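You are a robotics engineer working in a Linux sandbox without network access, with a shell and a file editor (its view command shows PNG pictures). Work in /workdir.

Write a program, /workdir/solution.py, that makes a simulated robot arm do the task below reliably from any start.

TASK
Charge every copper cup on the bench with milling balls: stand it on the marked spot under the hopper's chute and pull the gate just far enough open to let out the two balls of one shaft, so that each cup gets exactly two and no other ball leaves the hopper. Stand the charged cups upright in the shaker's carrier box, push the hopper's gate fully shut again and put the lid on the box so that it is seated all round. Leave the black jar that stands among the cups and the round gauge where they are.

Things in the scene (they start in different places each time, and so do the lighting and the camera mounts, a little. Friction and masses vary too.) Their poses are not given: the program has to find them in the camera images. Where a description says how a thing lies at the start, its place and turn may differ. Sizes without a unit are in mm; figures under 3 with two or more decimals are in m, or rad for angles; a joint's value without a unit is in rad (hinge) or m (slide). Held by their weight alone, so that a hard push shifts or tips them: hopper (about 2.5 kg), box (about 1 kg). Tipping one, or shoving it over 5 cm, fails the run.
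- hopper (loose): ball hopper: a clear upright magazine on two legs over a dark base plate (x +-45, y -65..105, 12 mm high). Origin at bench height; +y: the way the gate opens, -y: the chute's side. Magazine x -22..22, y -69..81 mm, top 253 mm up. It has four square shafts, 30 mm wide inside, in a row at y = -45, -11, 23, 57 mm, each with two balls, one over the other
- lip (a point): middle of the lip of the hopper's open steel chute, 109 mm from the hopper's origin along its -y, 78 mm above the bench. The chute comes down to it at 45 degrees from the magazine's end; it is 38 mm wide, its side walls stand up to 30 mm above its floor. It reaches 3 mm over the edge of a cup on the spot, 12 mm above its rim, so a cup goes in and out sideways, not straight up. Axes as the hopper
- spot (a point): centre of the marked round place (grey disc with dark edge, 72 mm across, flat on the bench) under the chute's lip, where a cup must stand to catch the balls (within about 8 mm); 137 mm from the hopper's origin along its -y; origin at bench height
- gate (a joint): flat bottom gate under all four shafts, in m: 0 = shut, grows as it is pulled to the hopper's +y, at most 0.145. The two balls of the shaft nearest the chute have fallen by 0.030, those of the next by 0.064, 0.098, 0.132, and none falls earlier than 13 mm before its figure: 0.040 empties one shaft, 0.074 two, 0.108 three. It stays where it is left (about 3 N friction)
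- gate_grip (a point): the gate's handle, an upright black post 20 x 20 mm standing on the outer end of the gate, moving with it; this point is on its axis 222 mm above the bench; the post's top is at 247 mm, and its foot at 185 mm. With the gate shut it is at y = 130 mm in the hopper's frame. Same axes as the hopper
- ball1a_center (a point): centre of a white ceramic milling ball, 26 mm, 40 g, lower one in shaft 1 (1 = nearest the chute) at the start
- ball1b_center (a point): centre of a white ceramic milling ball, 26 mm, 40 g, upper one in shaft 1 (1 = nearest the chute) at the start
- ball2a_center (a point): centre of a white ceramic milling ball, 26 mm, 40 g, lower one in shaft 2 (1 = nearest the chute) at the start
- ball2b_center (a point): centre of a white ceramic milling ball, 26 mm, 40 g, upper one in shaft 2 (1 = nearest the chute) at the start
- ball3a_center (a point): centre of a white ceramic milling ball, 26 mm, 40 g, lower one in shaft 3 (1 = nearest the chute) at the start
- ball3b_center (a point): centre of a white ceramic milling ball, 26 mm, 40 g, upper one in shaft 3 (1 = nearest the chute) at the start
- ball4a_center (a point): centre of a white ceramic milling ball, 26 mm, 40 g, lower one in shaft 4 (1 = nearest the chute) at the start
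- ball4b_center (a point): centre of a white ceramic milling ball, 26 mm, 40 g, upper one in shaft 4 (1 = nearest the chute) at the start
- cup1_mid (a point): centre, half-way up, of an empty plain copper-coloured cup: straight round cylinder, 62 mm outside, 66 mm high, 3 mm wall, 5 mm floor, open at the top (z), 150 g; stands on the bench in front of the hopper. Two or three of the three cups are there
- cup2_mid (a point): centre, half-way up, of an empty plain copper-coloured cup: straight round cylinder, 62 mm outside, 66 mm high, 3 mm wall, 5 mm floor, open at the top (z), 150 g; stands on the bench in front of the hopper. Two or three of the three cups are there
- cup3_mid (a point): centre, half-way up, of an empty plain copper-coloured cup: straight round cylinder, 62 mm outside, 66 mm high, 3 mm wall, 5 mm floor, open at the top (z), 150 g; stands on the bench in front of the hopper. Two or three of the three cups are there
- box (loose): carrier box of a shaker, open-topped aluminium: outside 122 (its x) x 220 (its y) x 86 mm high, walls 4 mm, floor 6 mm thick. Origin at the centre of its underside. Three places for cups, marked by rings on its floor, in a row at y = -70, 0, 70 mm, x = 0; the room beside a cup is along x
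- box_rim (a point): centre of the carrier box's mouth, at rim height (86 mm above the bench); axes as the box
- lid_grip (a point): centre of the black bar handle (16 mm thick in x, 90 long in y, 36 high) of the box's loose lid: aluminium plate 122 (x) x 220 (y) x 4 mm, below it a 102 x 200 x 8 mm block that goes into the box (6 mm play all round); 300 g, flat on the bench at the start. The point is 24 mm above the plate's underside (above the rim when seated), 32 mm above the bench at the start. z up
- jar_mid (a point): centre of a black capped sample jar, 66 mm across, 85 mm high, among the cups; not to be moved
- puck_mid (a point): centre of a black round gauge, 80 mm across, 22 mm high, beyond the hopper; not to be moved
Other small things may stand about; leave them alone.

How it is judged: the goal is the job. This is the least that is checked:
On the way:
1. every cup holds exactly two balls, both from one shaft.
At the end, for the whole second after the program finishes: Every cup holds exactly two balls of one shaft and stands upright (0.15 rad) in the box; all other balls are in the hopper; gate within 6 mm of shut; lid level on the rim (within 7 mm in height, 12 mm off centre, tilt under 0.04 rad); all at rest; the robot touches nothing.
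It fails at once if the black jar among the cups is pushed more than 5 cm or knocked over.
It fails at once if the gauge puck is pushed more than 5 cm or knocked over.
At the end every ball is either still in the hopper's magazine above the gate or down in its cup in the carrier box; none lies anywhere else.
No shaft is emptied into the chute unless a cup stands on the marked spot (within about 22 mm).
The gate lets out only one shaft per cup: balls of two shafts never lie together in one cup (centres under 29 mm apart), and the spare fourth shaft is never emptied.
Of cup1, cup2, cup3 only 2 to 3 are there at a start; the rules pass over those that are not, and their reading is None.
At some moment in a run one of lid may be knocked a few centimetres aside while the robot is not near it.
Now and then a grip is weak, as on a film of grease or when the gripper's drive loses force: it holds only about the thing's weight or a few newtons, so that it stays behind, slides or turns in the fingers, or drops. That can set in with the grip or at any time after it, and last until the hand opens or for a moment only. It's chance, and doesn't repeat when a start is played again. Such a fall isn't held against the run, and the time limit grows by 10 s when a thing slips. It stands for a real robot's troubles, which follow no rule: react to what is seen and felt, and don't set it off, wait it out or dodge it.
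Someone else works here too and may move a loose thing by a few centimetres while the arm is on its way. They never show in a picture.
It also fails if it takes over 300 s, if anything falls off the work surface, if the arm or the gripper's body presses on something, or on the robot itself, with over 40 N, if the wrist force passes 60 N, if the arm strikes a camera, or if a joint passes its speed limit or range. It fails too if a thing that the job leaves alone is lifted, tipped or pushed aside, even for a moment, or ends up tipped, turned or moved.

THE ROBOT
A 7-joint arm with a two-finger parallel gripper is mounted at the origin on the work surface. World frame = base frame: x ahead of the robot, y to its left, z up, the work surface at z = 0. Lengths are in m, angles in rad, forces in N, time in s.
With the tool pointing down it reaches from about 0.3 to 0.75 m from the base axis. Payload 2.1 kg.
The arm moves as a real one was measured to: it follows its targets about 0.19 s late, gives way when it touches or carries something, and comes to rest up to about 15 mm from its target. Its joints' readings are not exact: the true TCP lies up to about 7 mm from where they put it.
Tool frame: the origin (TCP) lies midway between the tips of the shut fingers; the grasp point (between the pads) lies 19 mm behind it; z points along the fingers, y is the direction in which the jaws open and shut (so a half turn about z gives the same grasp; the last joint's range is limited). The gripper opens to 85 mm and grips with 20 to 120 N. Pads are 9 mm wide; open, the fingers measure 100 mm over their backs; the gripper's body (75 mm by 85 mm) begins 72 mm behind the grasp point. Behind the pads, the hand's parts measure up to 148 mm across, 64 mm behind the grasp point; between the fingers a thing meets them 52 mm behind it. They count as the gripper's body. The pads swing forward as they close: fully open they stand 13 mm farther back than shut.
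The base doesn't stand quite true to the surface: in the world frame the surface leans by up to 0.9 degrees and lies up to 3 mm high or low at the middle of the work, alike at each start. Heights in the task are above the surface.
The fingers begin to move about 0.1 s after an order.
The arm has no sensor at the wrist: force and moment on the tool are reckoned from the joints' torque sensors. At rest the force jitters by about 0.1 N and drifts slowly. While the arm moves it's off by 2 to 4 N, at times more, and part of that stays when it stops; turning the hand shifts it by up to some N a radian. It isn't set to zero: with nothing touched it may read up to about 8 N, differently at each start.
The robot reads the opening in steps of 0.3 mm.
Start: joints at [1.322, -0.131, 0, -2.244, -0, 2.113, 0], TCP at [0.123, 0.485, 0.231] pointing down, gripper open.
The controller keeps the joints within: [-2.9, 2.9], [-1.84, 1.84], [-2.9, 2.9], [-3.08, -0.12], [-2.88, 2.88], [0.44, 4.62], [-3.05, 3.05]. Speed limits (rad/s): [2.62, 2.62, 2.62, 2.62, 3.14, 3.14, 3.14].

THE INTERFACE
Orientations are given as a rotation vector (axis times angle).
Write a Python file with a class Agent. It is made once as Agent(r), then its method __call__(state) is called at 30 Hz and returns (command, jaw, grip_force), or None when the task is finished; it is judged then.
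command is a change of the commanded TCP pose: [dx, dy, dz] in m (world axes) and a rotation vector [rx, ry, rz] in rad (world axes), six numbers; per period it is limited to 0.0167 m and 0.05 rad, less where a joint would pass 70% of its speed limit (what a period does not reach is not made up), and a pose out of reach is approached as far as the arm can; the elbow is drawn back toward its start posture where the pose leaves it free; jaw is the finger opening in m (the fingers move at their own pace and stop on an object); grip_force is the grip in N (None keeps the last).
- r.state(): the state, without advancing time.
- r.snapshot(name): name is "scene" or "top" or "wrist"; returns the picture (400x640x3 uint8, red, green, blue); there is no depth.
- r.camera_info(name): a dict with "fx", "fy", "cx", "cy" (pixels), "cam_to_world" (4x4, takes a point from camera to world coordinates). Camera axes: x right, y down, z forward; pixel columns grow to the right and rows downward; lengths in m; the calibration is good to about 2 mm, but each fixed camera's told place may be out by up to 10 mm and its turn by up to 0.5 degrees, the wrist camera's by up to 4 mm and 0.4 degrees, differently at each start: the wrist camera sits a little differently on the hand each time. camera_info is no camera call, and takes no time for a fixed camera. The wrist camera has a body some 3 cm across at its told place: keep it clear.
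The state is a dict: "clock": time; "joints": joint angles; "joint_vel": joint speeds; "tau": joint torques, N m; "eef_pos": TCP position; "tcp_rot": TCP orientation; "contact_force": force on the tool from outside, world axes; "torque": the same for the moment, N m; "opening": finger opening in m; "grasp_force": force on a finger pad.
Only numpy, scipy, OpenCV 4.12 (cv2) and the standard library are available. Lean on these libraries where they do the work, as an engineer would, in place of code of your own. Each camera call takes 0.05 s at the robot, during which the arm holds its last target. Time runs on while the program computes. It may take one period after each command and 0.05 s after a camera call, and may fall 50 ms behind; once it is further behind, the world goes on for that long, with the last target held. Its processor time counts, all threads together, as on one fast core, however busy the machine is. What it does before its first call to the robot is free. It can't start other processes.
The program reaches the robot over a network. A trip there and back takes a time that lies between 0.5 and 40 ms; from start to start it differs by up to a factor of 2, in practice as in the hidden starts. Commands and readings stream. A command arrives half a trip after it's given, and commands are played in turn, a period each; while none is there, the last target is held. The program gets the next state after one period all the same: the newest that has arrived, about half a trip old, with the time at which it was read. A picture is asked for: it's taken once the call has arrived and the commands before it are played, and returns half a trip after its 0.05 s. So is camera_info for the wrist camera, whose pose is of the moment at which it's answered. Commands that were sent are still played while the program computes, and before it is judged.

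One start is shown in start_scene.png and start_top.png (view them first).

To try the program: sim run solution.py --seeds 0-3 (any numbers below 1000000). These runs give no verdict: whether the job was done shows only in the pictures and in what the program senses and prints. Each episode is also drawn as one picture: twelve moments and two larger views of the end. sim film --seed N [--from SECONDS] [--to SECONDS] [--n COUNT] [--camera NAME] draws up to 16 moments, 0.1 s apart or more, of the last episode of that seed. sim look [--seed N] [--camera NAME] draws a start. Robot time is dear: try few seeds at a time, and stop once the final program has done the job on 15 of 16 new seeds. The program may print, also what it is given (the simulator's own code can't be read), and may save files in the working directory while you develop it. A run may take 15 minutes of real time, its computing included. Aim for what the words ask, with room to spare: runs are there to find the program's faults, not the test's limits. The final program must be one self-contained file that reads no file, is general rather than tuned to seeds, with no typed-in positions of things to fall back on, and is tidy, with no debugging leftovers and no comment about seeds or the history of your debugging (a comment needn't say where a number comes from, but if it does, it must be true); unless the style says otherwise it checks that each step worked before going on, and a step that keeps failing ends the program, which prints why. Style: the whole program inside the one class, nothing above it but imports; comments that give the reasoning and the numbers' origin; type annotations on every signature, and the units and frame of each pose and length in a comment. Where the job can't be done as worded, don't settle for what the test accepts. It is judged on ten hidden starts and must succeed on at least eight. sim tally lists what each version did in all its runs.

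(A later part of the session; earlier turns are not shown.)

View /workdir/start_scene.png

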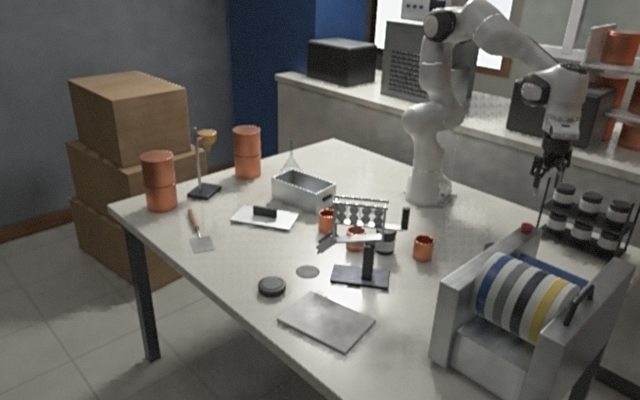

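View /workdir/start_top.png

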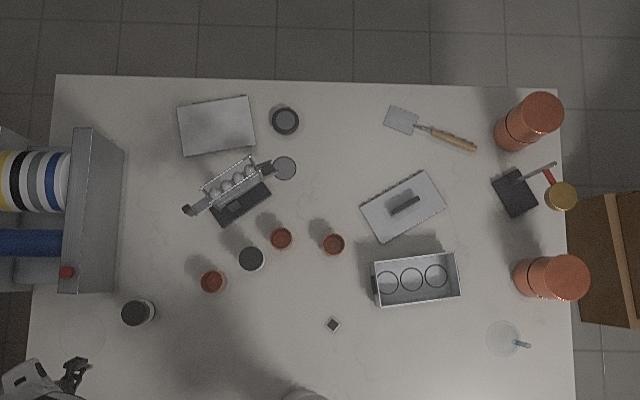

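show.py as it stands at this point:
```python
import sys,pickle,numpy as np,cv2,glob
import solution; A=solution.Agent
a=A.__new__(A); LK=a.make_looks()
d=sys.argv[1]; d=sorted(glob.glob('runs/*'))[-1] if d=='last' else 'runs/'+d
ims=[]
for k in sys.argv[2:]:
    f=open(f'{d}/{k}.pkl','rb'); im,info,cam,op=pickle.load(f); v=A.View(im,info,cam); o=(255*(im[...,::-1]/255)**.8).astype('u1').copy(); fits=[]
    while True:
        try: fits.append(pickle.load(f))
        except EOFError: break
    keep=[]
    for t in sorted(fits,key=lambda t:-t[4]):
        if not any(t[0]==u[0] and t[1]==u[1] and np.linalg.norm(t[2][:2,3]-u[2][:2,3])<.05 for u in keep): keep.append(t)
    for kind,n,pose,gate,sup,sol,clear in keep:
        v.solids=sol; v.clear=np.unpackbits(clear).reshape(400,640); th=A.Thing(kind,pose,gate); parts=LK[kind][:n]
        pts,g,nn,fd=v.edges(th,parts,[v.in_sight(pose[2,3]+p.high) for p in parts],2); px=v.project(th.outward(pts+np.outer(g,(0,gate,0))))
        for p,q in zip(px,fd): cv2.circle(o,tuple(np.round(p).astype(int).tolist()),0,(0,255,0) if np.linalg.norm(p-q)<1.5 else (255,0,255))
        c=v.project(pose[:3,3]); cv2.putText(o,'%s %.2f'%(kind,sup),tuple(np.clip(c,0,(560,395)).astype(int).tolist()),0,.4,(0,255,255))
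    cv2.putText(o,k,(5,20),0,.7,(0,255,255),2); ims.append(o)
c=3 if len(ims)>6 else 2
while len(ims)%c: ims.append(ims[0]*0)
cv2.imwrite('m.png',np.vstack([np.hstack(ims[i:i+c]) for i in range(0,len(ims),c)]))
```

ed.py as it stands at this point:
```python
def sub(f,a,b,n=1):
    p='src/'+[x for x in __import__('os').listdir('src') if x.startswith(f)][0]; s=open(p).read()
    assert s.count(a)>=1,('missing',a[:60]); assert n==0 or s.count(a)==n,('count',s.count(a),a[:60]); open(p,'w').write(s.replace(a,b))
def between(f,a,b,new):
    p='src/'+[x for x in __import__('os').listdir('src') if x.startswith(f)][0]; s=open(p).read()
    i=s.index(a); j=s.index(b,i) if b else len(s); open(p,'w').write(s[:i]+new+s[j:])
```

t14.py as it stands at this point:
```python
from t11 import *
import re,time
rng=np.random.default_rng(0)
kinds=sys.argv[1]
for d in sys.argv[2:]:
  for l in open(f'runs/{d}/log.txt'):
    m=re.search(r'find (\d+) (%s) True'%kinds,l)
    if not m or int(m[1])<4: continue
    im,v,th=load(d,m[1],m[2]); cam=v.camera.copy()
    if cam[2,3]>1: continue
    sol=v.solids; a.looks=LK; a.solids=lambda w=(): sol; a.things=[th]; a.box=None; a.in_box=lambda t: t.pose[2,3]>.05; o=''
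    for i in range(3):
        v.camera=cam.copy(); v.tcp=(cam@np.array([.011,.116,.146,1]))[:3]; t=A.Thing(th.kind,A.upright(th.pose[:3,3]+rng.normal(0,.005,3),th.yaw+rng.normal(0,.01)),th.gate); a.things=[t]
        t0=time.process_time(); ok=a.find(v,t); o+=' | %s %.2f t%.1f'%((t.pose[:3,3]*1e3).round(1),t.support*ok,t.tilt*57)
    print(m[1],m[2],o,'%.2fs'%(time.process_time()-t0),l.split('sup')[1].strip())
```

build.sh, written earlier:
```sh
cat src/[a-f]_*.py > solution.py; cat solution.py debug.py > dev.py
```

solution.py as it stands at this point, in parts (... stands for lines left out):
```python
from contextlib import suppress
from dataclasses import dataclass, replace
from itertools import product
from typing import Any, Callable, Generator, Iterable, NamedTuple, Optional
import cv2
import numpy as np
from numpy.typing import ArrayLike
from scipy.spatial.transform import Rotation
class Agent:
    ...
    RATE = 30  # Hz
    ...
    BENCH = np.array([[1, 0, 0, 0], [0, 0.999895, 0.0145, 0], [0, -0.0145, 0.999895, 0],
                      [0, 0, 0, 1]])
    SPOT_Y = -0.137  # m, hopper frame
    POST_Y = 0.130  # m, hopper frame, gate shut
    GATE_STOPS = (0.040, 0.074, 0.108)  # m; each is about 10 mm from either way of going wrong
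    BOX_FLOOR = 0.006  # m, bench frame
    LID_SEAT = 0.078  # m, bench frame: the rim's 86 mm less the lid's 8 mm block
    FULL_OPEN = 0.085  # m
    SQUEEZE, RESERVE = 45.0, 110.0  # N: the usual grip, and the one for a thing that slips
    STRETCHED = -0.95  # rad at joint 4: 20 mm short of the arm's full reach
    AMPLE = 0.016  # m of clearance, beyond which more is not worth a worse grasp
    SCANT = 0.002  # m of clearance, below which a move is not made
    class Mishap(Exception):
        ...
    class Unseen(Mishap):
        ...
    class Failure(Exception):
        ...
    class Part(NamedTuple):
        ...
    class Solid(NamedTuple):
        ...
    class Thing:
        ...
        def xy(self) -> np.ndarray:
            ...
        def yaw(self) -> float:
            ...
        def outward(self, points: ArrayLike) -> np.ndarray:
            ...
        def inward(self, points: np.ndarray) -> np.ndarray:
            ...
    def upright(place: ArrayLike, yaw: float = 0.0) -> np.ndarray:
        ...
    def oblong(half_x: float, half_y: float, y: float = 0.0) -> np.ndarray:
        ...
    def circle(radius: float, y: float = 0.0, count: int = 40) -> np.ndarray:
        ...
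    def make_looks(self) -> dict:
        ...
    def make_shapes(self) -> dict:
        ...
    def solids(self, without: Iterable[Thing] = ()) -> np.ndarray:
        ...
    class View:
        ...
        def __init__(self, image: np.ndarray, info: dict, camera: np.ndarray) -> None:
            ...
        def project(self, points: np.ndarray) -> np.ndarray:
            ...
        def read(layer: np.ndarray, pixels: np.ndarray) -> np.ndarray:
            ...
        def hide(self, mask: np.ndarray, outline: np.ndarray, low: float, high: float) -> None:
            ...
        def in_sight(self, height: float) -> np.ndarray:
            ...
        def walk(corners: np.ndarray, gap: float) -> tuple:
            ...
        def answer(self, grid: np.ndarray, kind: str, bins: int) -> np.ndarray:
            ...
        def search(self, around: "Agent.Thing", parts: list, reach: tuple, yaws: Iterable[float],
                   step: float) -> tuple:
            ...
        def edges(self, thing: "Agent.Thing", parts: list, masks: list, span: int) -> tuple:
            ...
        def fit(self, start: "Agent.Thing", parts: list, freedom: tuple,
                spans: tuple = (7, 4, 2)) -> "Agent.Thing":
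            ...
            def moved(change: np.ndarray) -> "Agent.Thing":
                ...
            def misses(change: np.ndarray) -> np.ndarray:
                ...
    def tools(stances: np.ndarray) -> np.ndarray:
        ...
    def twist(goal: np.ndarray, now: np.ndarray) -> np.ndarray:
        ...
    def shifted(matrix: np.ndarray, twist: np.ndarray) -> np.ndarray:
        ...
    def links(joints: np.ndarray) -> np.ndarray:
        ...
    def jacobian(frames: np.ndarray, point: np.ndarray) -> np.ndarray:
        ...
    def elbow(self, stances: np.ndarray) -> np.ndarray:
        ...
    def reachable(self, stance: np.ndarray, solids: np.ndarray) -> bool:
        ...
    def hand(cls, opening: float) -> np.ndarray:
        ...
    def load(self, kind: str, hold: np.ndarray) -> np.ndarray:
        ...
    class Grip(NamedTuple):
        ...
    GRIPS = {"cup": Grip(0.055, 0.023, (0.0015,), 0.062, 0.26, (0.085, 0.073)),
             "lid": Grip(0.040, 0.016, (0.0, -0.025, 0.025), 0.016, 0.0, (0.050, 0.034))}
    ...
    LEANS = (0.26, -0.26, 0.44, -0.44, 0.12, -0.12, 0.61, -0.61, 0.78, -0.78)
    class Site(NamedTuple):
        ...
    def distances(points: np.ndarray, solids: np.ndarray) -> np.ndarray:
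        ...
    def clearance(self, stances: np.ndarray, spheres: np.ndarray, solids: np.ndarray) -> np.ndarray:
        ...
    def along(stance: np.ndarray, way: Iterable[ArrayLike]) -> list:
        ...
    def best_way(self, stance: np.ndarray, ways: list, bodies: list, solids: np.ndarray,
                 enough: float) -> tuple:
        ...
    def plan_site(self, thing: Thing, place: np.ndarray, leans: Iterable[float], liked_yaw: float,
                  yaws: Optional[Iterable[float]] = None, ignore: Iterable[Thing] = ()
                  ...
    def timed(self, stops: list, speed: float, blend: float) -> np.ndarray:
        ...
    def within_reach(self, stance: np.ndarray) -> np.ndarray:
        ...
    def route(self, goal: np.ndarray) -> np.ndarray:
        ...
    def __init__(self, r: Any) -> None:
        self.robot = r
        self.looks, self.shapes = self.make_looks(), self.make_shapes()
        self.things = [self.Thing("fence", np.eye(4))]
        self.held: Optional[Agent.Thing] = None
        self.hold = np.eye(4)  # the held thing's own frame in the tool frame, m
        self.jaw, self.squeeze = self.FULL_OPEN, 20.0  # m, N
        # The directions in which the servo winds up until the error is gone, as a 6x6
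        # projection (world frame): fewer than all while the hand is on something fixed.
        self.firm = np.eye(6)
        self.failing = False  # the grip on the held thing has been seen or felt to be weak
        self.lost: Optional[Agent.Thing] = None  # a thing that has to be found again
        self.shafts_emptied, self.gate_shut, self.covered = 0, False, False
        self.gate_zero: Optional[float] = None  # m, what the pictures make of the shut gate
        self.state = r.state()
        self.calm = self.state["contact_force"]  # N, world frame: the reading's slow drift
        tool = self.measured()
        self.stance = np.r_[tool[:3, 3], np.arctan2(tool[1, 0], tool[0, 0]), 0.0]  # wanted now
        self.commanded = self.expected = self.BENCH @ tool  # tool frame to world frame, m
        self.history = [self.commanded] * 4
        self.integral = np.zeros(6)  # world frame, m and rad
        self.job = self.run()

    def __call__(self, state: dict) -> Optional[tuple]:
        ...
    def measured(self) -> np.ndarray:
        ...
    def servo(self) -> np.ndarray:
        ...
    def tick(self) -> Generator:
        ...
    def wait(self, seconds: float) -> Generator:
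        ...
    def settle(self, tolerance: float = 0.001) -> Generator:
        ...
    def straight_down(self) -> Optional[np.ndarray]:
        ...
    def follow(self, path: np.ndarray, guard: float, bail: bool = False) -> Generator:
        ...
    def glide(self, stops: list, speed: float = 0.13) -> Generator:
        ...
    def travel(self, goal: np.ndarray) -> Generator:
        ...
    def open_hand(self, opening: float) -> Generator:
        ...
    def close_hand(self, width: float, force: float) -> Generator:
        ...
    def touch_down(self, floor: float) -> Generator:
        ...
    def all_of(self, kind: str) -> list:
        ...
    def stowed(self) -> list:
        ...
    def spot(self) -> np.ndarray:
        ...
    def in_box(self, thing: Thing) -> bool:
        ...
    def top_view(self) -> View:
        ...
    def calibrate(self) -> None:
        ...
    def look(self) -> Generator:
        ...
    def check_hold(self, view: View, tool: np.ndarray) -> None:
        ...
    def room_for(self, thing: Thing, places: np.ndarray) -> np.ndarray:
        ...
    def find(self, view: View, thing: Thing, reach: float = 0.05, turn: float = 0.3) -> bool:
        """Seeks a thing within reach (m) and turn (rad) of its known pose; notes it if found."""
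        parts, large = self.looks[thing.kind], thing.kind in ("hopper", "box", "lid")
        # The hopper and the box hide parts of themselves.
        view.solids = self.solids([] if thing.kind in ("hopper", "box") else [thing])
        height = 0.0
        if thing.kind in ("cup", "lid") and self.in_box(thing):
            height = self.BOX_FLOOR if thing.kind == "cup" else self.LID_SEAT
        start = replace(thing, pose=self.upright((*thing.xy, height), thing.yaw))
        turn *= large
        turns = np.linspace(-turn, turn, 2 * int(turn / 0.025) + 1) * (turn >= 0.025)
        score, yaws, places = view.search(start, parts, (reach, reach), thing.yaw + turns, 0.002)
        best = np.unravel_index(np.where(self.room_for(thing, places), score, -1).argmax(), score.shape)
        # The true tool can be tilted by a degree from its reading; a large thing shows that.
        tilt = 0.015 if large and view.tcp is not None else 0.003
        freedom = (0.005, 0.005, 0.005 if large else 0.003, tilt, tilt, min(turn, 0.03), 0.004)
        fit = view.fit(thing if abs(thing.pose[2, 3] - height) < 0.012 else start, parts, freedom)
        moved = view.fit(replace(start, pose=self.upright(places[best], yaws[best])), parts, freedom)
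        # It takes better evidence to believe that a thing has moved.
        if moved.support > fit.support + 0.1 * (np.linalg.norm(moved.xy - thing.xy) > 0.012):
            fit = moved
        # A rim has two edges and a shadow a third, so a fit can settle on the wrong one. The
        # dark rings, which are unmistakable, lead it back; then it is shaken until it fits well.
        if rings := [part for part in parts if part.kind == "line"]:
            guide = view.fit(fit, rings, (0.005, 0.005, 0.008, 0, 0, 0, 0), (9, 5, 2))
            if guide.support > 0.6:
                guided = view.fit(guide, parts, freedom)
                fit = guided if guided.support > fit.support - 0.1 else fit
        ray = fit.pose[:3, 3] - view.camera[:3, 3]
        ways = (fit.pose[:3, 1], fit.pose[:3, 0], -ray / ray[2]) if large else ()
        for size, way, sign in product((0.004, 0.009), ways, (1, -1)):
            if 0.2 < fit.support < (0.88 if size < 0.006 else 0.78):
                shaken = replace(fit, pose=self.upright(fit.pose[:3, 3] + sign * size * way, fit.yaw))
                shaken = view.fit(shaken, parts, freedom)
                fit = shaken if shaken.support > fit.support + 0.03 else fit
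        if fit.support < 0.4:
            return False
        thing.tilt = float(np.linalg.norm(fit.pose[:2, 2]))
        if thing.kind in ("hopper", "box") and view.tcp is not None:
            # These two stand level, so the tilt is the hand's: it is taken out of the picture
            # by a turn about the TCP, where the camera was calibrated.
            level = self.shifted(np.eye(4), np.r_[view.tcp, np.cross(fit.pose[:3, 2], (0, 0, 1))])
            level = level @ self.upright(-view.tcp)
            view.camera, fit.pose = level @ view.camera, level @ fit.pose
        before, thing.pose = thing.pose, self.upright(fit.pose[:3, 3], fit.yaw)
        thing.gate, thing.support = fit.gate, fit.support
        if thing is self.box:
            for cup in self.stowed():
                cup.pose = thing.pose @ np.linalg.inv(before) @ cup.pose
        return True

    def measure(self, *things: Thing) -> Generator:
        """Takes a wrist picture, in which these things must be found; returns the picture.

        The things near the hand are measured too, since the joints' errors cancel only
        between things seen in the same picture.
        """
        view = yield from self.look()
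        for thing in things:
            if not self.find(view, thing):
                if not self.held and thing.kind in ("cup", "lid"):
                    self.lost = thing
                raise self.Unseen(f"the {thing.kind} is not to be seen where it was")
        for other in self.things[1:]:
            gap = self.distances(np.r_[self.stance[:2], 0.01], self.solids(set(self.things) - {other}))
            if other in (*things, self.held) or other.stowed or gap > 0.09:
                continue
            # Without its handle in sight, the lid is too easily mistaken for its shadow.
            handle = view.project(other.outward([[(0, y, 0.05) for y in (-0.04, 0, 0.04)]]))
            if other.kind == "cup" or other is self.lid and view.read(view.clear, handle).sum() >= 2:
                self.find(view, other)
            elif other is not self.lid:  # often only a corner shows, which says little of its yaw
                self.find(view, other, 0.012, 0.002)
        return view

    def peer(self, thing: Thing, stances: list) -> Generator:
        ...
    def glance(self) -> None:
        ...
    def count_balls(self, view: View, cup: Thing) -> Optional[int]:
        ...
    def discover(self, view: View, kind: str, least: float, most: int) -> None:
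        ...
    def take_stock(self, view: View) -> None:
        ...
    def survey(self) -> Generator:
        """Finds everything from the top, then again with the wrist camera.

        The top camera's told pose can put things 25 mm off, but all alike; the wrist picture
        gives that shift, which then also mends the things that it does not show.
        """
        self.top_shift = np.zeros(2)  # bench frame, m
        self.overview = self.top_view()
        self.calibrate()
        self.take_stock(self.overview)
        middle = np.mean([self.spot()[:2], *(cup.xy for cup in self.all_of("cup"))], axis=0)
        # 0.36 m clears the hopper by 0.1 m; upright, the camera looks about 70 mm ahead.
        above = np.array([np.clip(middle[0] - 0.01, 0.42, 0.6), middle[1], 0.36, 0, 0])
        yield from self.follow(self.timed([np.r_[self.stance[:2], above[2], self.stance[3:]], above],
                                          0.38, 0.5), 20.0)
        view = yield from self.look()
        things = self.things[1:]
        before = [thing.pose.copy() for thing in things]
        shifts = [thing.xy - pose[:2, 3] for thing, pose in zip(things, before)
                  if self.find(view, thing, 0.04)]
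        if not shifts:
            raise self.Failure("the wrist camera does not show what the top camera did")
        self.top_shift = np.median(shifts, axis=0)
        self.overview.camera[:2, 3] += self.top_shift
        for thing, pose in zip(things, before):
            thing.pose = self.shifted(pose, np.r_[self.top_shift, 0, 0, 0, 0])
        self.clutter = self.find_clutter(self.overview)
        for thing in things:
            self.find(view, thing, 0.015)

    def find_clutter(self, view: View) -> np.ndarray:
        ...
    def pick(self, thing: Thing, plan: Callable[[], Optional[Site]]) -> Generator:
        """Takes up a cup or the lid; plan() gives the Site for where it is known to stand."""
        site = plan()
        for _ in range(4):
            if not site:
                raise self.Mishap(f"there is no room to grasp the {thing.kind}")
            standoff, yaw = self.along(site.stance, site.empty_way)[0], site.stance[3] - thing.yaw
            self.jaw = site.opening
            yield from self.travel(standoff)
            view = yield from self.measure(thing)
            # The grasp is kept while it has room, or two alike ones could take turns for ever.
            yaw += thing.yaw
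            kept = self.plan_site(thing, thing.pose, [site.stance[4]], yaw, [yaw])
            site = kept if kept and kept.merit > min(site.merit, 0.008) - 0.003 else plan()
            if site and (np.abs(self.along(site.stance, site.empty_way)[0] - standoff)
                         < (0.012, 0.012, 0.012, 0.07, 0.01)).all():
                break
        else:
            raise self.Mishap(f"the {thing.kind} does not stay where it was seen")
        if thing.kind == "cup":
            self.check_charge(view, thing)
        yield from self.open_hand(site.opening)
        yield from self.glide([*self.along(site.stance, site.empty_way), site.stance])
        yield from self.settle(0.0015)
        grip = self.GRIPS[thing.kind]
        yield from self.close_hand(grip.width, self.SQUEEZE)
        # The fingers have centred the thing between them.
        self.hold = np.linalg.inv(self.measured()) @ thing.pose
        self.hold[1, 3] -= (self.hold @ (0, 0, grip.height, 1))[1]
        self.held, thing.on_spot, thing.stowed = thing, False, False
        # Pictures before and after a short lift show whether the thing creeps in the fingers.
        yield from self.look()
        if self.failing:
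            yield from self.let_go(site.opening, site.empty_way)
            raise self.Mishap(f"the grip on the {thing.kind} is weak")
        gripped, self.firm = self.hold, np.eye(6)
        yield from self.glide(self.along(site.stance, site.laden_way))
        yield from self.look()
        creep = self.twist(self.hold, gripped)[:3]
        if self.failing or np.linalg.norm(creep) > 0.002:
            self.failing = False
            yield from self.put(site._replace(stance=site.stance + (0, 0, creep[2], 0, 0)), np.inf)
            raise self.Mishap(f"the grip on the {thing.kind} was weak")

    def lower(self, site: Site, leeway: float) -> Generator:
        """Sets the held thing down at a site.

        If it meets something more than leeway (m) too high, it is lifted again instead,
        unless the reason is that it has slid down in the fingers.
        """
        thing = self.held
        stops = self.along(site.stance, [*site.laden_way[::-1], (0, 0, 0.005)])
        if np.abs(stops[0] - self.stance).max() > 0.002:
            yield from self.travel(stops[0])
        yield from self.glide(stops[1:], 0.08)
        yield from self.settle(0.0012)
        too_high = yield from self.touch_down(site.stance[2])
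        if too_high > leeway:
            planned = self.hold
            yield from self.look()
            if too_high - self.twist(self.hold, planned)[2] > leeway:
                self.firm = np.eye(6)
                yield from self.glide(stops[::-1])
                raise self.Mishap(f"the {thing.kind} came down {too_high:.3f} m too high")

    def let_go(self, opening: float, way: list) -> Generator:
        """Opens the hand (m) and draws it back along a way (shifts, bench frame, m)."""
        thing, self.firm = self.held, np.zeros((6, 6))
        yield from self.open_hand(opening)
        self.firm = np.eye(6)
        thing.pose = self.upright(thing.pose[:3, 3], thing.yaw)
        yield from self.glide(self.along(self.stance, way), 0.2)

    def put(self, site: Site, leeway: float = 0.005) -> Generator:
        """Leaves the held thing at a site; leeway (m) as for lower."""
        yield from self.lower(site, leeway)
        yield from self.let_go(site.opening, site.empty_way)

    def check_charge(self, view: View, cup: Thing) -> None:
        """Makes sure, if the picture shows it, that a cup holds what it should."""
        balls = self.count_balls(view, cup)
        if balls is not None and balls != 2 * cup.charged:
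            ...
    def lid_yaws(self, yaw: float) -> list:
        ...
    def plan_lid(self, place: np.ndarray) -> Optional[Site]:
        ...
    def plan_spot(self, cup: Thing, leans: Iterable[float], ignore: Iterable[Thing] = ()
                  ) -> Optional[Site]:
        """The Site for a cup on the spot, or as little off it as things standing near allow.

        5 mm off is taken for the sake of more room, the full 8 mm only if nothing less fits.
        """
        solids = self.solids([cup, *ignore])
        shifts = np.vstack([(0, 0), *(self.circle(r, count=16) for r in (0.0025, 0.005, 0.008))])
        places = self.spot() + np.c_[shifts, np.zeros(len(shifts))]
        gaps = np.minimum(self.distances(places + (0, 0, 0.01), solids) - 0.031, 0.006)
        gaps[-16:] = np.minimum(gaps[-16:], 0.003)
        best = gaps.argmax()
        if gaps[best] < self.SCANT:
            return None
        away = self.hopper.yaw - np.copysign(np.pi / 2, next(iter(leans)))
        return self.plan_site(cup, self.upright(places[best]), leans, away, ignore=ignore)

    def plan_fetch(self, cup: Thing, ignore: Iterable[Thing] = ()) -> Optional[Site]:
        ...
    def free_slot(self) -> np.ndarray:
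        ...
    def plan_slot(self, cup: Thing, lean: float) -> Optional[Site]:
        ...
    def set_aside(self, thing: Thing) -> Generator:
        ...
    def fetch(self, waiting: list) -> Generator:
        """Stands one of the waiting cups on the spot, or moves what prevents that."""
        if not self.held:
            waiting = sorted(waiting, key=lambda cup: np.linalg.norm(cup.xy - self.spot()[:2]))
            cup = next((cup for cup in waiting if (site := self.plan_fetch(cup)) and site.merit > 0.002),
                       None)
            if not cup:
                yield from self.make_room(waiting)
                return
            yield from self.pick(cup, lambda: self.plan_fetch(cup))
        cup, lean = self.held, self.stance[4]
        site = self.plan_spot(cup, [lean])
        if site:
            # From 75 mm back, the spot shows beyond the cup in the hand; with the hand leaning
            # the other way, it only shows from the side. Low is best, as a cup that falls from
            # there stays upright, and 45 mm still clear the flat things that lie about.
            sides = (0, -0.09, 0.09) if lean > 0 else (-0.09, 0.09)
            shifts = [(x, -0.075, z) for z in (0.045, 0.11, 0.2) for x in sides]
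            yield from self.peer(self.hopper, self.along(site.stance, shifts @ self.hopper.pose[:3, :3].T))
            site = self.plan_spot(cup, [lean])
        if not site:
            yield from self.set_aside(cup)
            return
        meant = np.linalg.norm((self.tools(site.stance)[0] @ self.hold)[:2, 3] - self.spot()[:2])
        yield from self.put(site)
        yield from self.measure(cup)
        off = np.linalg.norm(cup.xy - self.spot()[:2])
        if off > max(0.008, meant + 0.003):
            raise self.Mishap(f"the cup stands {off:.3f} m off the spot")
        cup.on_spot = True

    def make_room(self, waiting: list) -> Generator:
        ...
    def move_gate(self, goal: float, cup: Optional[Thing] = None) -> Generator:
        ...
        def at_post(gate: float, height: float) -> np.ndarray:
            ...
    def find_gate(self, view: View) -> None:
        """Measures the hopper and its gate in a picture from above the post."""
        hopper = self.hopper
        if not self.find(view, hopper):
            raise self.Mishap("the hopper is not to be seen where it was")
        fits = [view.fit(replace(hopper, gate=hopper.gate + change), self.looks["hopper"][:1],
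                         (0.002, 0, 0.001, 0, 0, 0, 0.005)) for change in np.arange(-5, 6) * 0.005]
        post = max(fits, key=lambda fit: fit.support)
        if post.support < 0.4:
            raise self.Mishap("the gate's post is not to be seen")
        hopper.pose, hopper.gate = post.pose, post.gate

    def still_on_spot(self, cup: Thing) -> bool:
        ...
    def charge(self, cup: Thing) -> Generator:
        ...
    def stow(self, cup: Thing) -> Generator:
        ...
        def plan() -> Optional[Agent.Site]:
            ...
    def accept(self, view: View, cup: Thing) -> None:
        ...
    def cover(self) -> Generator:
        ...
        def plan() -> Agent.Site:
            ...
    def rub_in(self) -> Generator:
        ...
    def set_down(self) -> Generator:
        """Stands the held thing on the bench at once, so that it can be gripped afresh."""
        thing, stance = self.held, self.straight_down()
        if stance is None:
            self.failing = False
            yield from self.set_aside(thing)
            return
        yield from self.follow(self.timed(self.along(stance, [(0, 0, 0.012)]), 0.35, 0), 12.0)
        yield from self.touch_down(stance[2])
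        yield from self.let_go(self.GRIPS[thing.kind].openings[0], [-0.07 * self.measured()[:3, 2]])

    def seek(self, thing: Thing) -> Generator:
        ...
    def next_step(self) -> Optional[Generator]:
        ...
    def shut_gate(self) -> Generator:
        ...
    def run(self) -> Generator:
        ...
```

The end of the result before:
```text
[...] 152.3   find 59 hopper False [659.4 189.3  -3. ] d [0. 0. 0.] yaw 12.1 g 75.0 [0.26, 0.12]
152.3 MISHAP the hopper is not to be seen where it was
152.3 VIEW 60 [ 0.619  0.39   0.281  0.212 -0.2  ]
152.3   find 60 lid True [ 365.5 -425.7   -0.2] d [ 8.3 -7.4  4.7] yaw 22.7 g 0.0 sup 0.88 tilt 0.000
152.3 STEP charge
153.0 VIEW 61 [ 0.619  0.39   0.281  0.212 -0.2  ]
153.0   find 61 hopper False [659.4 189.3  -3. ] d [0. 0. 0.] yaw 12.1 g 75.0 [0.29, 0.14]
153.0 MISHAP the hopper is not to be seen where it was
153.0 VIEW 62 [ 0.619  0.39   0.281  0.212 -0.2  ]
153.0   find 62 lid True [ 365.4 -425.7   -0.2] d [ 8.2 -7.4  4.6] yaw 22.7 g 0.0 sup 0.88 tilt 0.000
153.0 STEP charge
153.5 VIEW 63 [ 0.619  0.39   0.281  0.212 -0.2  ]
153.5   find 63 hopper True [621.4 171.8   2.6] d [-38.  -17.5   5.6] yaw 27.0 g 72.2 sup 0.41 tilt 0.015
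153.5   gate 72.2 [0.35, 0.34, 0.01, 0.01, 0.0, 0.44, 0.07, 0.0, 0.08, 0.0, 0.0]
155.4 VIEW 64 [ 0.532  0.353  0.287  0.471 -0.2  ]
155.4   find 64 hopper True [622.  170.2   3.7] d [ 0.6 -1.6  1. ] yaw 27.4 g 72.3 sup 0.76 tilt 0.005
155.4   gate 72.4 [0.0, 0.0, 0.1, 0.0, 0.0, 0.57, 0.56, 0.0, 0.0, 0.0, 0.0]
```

```bash
cd /workdir && grep "hopper" runs/228676975/log.txt | cut -c1-130; python3 show.py 228676975 $(grep "hopper True" runs/228676975/log.txt | awk '$1>135 && $1<149{print $3}') 59 13
```

View /workdir/m.png

```text
4.9   find 3 hopper True [623.3 163.5   2.8] d [ 13.3 -16.5   2.8] yaw 27.0 g 0.7 sup 0.82 tilt 0.005
4.9   find 3 hopper True [621.4 166.4   2.7] d [ 1.  -0.   2.7] yaw 26.6 g -1.2 sup 0.80 tilt 0.003
45.2   find 21 hopper True [624.8 174.2   0.1] d [ 3.3  7.8 -2.6] yaw 28.0 g -1.2 sup 1.00 tilt 0.012
50.7   find 22 hopper True [625.1 175.8  -1.5] d [ 0.3  1.6 -1.6] yaw 28.0 g -1.2 sup 0.90 tilt 0.002
54.7   find 24 hopper True [621.5 168.6   5.5] d [-3.6 -7.2  7. ] yaw 26.7 g 1.0 sup 0.77 tilt 0.009
56.8   find 25 hopper True [621.8 165.    5.2] d [ 0.4 -3.5 -0.4] yaw 28.4 g 1.2 sup 0.74 tilt 0.000
59.9   find 26 hopper True [622.9 165.9   6.7] d [ 1.6 -2.6  1.2] yaw 27.4 g 43.9 sup 0.81 tilt 0.001
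64.3   find 28 hopper True [625.1 173.2   2.6] d [ 2.1  7.2 -4.2] yaw 27.4 g 44.0 sup 0.52 tilt 0.003
69.4   find 31 hopper True [624.  173.6   1.7] d [-1.1  0.4 -0.9] yaw 27.4 g 44.0 sup 1.00 tilt 0.001
89.4   find 37 hopper True [623.1 174.1   1.6] d [-1.   0.6 -0.1] yaw 27.4 g 44.0 sup 0.85 tilt 0.002
96.4   find 40 hopper True [626.7 176.8  -0.4] d [ 3.7  2.7 -1.9] yaw 27.3 g 44.0 sup 0.98 tilt 0.004
102.0   find 41 hopper True [625.8 175.5   1.1] d [-0.9 -1.3  1.5] yaw 27.3 g 44.0 sup 1.00 tilt 0.009
105.8   find 43 hopper True [621.6 166.5   5.2] d [-4.2 -9.   4. ] yaw 26.7 g 43.3 sup 0.84 tilt 0.009
107.9   find 44 hopper True [622.7 166.4   3.7] d [ 1.2 -0.1 -1.6] yaw 29.1 g 43.8 sup 0.70 tilt 0.000
110.7   find 45 hopper True [622.4 165.3   7. ] d [ 0.9 -1.2  1.7] yaw 27.5 g 75.1 sup 0.83 tilt 0.001
114.4   find 47 hopper False [622.4 165.3   7.1] d [0. 0. 0.] yaw 27.5 g 75.0 [0.17, 0.0]
141.9   find 56 hopper True [661.  190.5   1.2] d [38.6 25.2 -5.8] yaw 12.1 g 75.0 sup 1.00 tilt 0.002
148.3   find 57 hopper True [659.4 189.3  -3. ] d [-1.6 -1.2 -4.2] yaw 12.1 g 75.0 sup 0.73 tilt 0.001
152.3   find 59 hopper False [659.4 189.3  -3. ] d [0. 0. 0.] yaw 12.1 g 75.0 [0.26, 0.12]
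152.3 MISHAP the hopper is not to be seen where it was
153.0   find 61 hopper False [659.4 189.3  -3. ] d [0. 0. 0.] yaw 12.1 g 75.0 [0.29, 0.14]
153.0 MISHAP the hopper is not to be seen where it was
153.5   find 63 hopper True [621.4 171.8   2.6] d [-38.  -17.5   5.6] yaw 27.0 g 72.2 sup 0.41 tilt 0.015
155.4   find 64 hopper True [622.  170.2   3.7] d [ 0.6 -1.6  1. ] yaw 27.4 g 72.3 sup 0.76 tilt 0.005
157.6   find 65 hopper True [622.4 166.3   0.6] d [ 0.5 -3.8 -3.2] yaw 29.3 g 72.8 sup 0.69 tilt 0.000
160.6   find 66 hopper True [620.2 168.4   7.7] d [-1.7 -1.7  3.9] yaw 28.0 g 109.2 sup 0.90 tilt 0.017
164.7   find 68 hopper True [626.  174.2   2. ] d [ 6.   5.9 -5.9] yaw 27.9 g 109.4 sup 0.42 tilt 0.003
183.4   find 74 hopper True [621.8 167.8   6.5] d [-4.2 -6.4  4.5] yaw 27.5 g 109.2 sup 0.80 tilt 0.004
190.1   find 75 hopper True [617.9 164.7  15. ] d [-3.9 -3.1  8.5] yaw 27.7 g -3.9 sup 0.90 tilt 0.015
```

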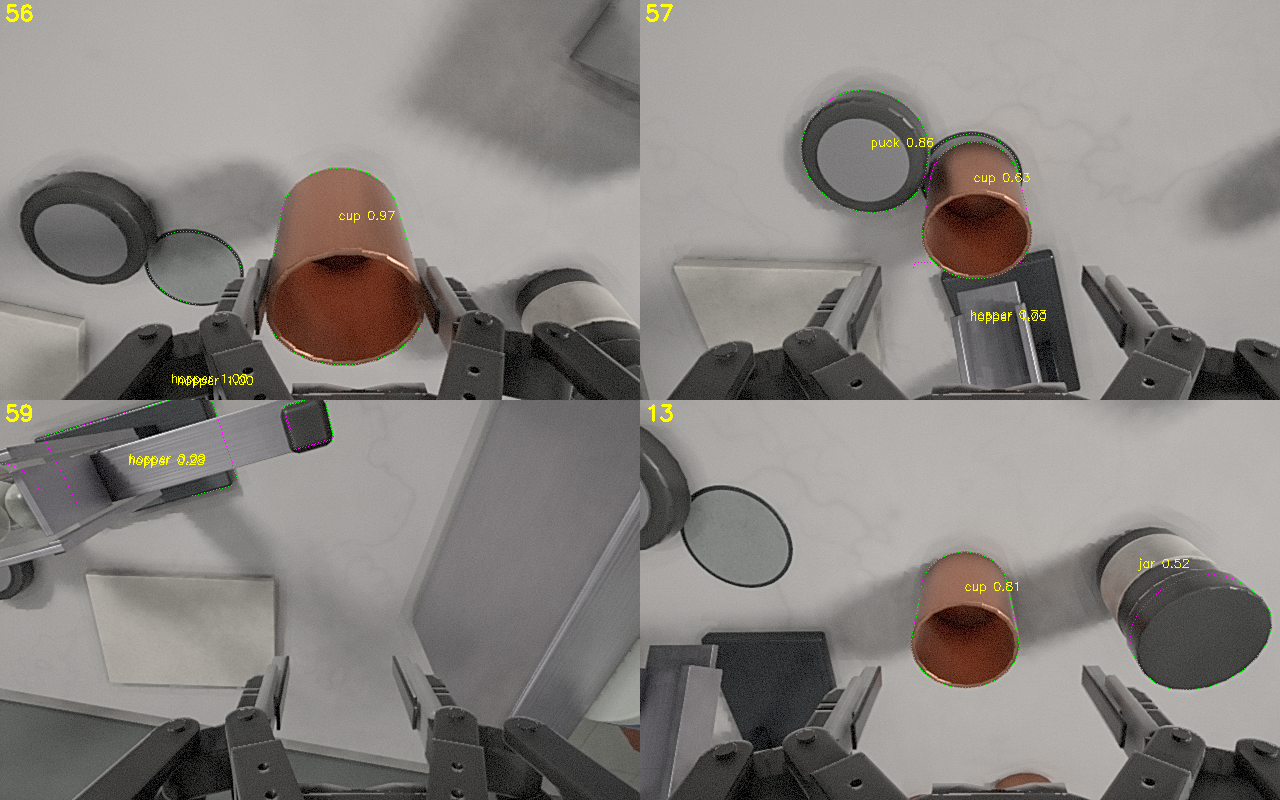

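```bash
cd /workdir && cat > p8.py <<'E'
from ed import *
between('e','''        turn *= large''','''        # A rim has two edges''','''        # The true tool can be tilted by a degree from its reading; a large thing shows that.
        turn, tilt = turn * large, 0.015 if large and view.tcp is not None else 0.003
        freedom = (0.005, 0.005, 0.005 if large else 0.003, tilt, tilt, min(turn, 0.03), 0.004)
        fit = view.fit(thing if abs(thing.pose[2, 3] - height) < 0.012 else start, parts, freedom)
        # It takes better evidence to believe that a thing has moved, and again that it has turned.
        for steps in sorted({0, int(turn / 0.025)}):
            if fit.support < 0.85:
                yaws = thing.yaw + 0.025 * np.arange(-steps, steps + 1)
                score, yaws, places = view.search(start, parts, (reach, reach), yaws, 0.002)
                best = np.unravel_index(np.where(self.room_for(thing, places), score, -1).argmax(),
                                        score.shape)
                moved = view.fit(replace(start, pose=self.upright(places[best], yaws[best])), parts, freedom)
                far = np.abs(self.twist(moved.pose, thing.pose)[[0, 1, 5]]) > (0.012, 0.012, 0.05)
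                fit = moved if moved.support > fit.support + 0.1 * far.any() else fit
''')
# after-placement check
between('f','''        meant = np.linalg.norm''','''        if off > max(0.008''','''        spot = self.spot()[:2]
        meant = np.linalg.norm((self.tools(site.stance)[0] @ self.hold)[:2, 3] - spot)
        yield from self.put(site)
        yield from self.measure(cup)
        # The cup now hides most of the spot, so the earlier picture of that counts as well.
        off = np.linalg.norm(cup.xy - [spot, self.spot()[:2]], axis=1).min()
''')
# creep: land where we are
sub('f','''            self.failing = False
            yield from self.put(site._replace(stance=site.stance + (0, 0, creep[2], 0, 0)), np.inf)
''','''            yield from self.land(site.stance[2] + creep[2])
            yield from self.let_go(site.opening, site.empty_way)
''')
sub('f','''    def lower(self, site''','''    def land(self, floor: float) -> Generator:
        """Sets the held thing straight down in haste; floor as for touch_down (m)."""
        above = np.r_[self.stance[:2], min(floor + 0.008, self.stance[2]), self.stance[3:]]
        yield from self.follow(self.timed([above], 0.35, 0), 12.0)
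        yield from self.touch_down(floor)

    def lower(self, site''')
sub('f','''        yield from self.follow(self.timed(self.along(stance, [(0, 0, 0.012)]), 0.35, 0), 12.0)
        yield from self.touch_down(stance[2])
''','''        yield from self.land(stance[2])
''')
sub('f','''    def put(self, site: Site, leeway: float = 0.005) -> Generator:
        """Leaves the held thing at a site; leeway (m) as for lower."""
        yield from self.lower(site, leeway)
''','''    def put(self, site: Site) -> Generator:
        """Leaves the held thing at a site."""
        yield from self.lower(site, 0.005)
''')
sub('f','''        if not self.find(view, hopper):
            raise self.Mishap("the hopper is not to be seen where it was")''','''        if not self.find(view, hopper):
            self.lost = hopper
            raise self.Unseen("the hopper is not to be seen where it was")''')
sub('f','''raise self.Mishap("the gate's post''','''raise self.Unseen("the gate's post''')
# things beside the spot keep their surveyed offset from it
sub('f','''        solids = self.solids([cup, *ignore])
        shifts =''','''        # Places from different pictures disagree by too much to judge a tight fit.
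        for thing, offset in self.beside_spot:
            if np.linalg.norm(self.spot()[:2] + offset - thing.xy) < 0.015:
                thing.pose = self.upright((*self.spot()[:2] + offset, 0))
        solids = self.solids([cup, *ignore])
        shifts =''')
sub('e','''        for thing in things:
            self.find(view, thing, 0.015)
''','''        for thing in things:
            self.find(view, thing, 0.015)
        offsets = [(t, t.xy - self.spot()[:2]) for t in self.all_of("jar") + self.all_of("puck")]
        self.beside_spot = [(t, offset) for t, offset in offsets if np.linalg.norm(offset) < 0.1]
''')
# attributes
between('d','''        self.things = [self.Thing("fence"''','''        self.held: Optional''','''        self.things = [self.Thing("fence", np.eye(4))]
        self.hopper = self.box = self.lid = None  # three of the things, once they are found
        self.clutter = np.zeros((0, 8))  # unknown small things, as from solids
        self.beside_spot: list = []  # the jar or gauge if near it, with its offset (bench frame, m)
        self.top_shift = np.zeros(2)  # what the top camera's told place lacks, bench frame, m
        self.told_mount = self.mount = np.eye(4)  # wrist camera in the tool frame: told, true; m
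''')
sub('e','''        self.top_shift = np.zeros(2)  # bench frame, m
        self.overview = self.top_view()''','''        overview = self.top_view()''')
sub('e','self.overview','overview',0)
E
python3 p8.py; sh build.sh;  OMP_NUM_THREADS=1 python3 t14.py 'box|hopper|lid' 228676975 | cut -c1-150;  OMP_NUM_THREADS=1 python3 t14.py 'box' 226877588 | cut -c1-150
```

```text
5 lid  | [697.1 -81.5  -2.7] 0.84 t0.9 | [695.6 -81.6  -0.8] 0.84 t0.7 | [697.1 -81.6  -2.7] 0.85 t0.8 0.13s 0.86 tilt 0.014
8 lid  | [693.6 -82.7  -1.6] 0.81 t1.2 | [693.7 -82.7  -1.7] 0.85 t1.2 | [693.6 -82.7  -1.6] 0.85 t1.2 0.16s 0.81 tilt 0.021
11 lid  | [ 357.8 -411.6    0.5] 0.59 t0.6 | [ 356.3 -418.6   -5.5] 0.90 t1.2 | [ 357.2 -418.3   -4.9] 0.89 t0.9 0.04s 0.91 tilt 0.017
11 box  | [ 508.4 -298.7   -6.5] 0.73 t1.1 | [ 507.8 -298.1   -5. ] 0.74 t1.1 | [ 507.9 -298.1   -5.1] 0.74 t1.1 0.42s 0.75 tilt 0.023
21 hopper  | [667.8 189.4  -1.5] 1.00 t0.4 | [665.6 189.3  -3.1] 1.00 t0.1 | [667.4 189.5  -2.9] 1.00 t0.1 0.03s 1.00 tilt 0.012
22 hopper  | [625.8 176.4   0.2] 0.97 t0.5 | [625.6 175.6   0.3] 0.97 t0.2 | [625.6 176.1   0.2] 0.97 t0.4 0.07s 0.90 tilt 0.002
24 hopper  | [621.6 167.6   5.2] 0.77 t0.3 | [621.6 167.5   5.8] 0.77 t0.3 | [621.2 167.1   6.4] 0.77 t0.2 0.28s 0.77 tilt 0.009
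26 hopper  | [622.5 165.7   8.3] 0.82 t0.0 | [623.7 165.3   6.6] 0.81 t0.1 | [623.1 165.8   7.2] 0.81 t0.1 0.22s 0.81 tilt 0.001
28 hopper  | [625.7 170.4  -3.6] 0.00 t0.0 | [627.4 178.3   2.3] 0.00 t0.0 | [629.3 166.9  -0.5] 0.00 t0.0 0.15s 0.52 tilt 0.003
31 hopper  | [623.7 173.9   1. ] 1.00 t0.1 | [624.4 173.3   2.6] 1.00 t0.1 | [623.7 173.9   0.5] 1.00 t0.0 0.08s 1.00 tilt 0.001
34 box  | [ 506.3 -297.7   -4.6] 0.94 t1.0 | [ 506.3 -297.7   -4.7] 0.94 t1.0 | [ 506.3 -297.7   -4.6] 0.93 t1.0 0.10s 0.93 tilt 0.018
35 box  | [ 506.2 -297.3   -7.2] 0.94 t1.2 | [ 506.4 -297.5   -7.7] 0.94 t1.4 | [ 506.2 -297.2   -7.1] 0.93 t1.3 0.17s 0.94 tilt 0.025
37 hopper  | [623.9 175.3  -0.5] 0.82 t0.1 | [623.9 175.2  -0.2] 0.82 t0.1 | [622.9 172.4   6.5] 0.88 t0.0 0.11s 0.85 tilt 0.002
40 hopper  | [628.5 178.2  -0.9] 0.94 t0.1 | [627.4 177.5  -0.5] 0.98 t0.2 | [631.  179.1  -0.1] 0.96 t0.3 0.03s 0.98 tilt 0.004
41 hopper  | [626.  175.9   0.5] 1.00 t0.4 | [625.9 175.9   0.5] 1.00 t0.3 | [623.7 176.9  -6.4] 0.95 t0.2 0.03s 1.00 tilt 0.009
43 hopper  | [621.1 165.    8.2] 0.82 t0.1 | [621.4 165.7   7. ] 0.82 t0.3 | [621.9 164.6   6.9] 0.84 t0.1 0.23s 0.84 tilt 0.009
45 hopper  | [621.6 170.4   4.4] 0.70 t0.3 | [623.  166.6   4.9] 0.85 t0.2 | [623.1 167.2   4.9] 0.71 t0.3 0.32s 0.83 tilt 0.001
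50 box  | [ 505.7 -299.    -1.9] 0.92 t0.6 | [ 505.7 -299.    -1.9] 0.92 t0.6 | [ 505.7 -299.    -1.9] 0.92 t0.6 0.10s 0.92 tilt 0.011
51 box  | [ 504.  -295.7   -6.8] 0.87 t1.1 | [ 505.1 -294.7   -8. ] 0.87 t1.6 | [ 505.1 -294.7   -8. ] 0.87 t1.6 0.30s 0.87 tilt 0.023
56 hopper  | [661.3 190.7   2. ] 1.00 t0.3 | [662.4 190.9   0.9] 1.00 t0.2 | [658.7 190.    2. ] 1.00 t0.3 0.03s 1.00 tilt 0.002
57 hopper  | [624.4 176.1   0.3] 1.00 t0.3 | [624.5 176.1   0.3] 1.00 t0.3 | [624.5 176.1   0.3] 1.00 t0.3 0.18s 0.73 tilt 0.001
63 hopper  | [621.8 170.8   3.8] 0.40 t0.9 | [621.6 170.8   3.8] 0.41 t0.9 | [621.6 170.7   3.8] 0.41 t0.9 0.32s 0.41 tilt 0.015
64 hopper  | [620.6 168.5   6.5] 0.80 t1.0 | [620.4 171.7   5. ] 0.64 t0.6 | [620.7 167.2   7.6] 0.90 t0.5 0.21s 0.76 tilt 0.005
66 hopper  | [619.7 168.1   7.4] 0.89 t0.9 | [619.1 168.    7.3] 0.88 t1.0 | [623.4 175.5  -1.7] 0.79 t0.4 0.26s 0.90 tilt 0.017
68 hopper  | [623.1 178.1  -6. ] 0.00 t0.0 | [629.5 178.2  -5. ] 0.00 t0.0 | [625.9 174.8   2.1] 0.41 t0.0 0.37s 0.42 tilt 0.003
71 box  | [ 503.9 -297.7   -3.2] 0.93 t0.2 | [ 503.7 -297.7   -3.5] 0.93 t0.1 | [ 503.7 -297.8   -3.6] 0.93 t0.1 0.04s 0.92 tilt 0.002
72 box  | [ 504.7 -297.3   -6. ] 0.98 t1.4 | [ 504.7 -297.3   -5.9] 0.98 t1.4 | [ 504.7 -297.3   -6. ] 0.98 t1.4 0.10s 0.98 tilt 0.024
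74 hopper  | [622.2 169.5   3.5] 0.83 t0.6 | [621.3 167.8   7.9] 0.80 t0.2 | [621.4 167.9   7.8] 0.80 t0.2 0.27s 0.80 tilt 0.004
75 hopper  | [623.1 162.8   6.1] 0.88 t0.5 | [622.7 167.2   2.8] 0.91 t1.2 | [623.  160.4   7.4] 0.62 t0.3 0.29s 0.90 tilt 0.015
77 lid  | [ 358.6 -424.    -1.9] 0.87 t1.8 | [ 359.9 -423.4   -1.5] 0.84 t0.1 | [ 358.5 -420.7   -6.9] 0.83 t0.6 0.16s 0.85 tilt 0.002
80 box  | [ 505.7 -301.2   -4.5] 0.94 t0.1 | [ 505.7 -301.2   -4.5] 0.94 t0.1 | [ 505.7 -301.3   -4.5] 0.94 t0.1 0.24s 0.93 tilt 0.000
81 lid  | [ 502.2 -300.3   71.8] 0.80 t0.5 | [ 502.7 -300.3   72.1] 0.86 t0.8 | [ 502.2 -300.3   71.9] 0.80 t0.6 0.12s 0.80 tilt 0.010
22 box  | [ 390.  -308.4   -8.4] 0.89 t0.8 | [ 387.5 -308.9  -11.3] 1.00 t0.2 | [ 389.  -309.5   -9.6] 0.90 t0.5 0.05s 0.89 tilt 0.012
23 box  | [ 390.6 -308.    -7.9] 0.89 t1.2 | [ 390.7 -308.    -8. ] 0.89 t1.3 | [ 390.7 -308.    -7.9] 0.89 t1.3 0.44s 0.89 tilt 0.022
40 box  | [ 390.6 -310.3   -3.5] 0.93 t0.6 | [ 390.3 -310.6   -3.7] 0.89 t0.5 | [ 390.6 -310.    -3.3] 0.94 t0.6 0.18s 0.68 tilt 0.004
41 box  | [ 387.1 -305.5  -10. ] 0.84 t0.5 | [ 387.5 -307.    -8.6] 0.85 t0.6 | [ 387.8 -305.7   -9.8] 0.82 t0.5 0.30s 0.84 tilt 0.007
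43 box  | [ 391.4 -310.6   -4.7] 0.94 t1.1 | [ 391.3 -310.9   -4.9] 0.94 t1.1 | [ 390.6 -310.8   -4.8] 0.94 t0.6 0.18s 0.90 tilt 0.015
44 box  | [ 391.4 -311.6   -4.7] 0.89 t1.0 | [ 391.6 -311.6   -4.8] 0.88 t1.2 | [ 391.4 -311.5   -4.7] 0.89 t1.0 0.32s 0.77 tilt 0.019
47 box  | [ 390.4 -308.6   -9.7] 1.00 t0.5 | [ 390.7 -309.7   -3.5] 0.85 t0.4 | [ 388.3 -309.1  -10.6] 0.97 t0.0 0.05s 1.00 tilt 0.001
48 box  | [ 389.6 -308.2   -7.1] 0.86 t1.3 | [ 389.3 -308.    -6.8] 0.79 t1.0 | [ 389.3 -308.    -6.8] 0.79 t1.0 0.44s 0.79 tilt 0.018
70 box  | [ 387.3 -312.2    3.9] 0.66 t0.3 | [ 389.6 -310.8   -4. ] 0.77 t0.3 | [ 387.3 -312.2    3.9] 0.65 t0.3 0.25s 0.80 tilt 0.003
71 box  | [ 386.7 -310.     0.7] 0.72 t0.3 | [ 390.  -306.5   -5.4] 0.92 t1.0 | [ 387.1 -310.4    0.6] 0.71 t0.5 0.26s 0.72 tilt 0.009
79 box  | [ 393.8 -308.9    1.1] 0.87 t0.4 | [ 392.3 -309.    -1.2] 0.89 t0.3 | [ 392.4 -309.    -1.2] 0.89 t0.4 0.11s 0.92 tilt 0.001
```

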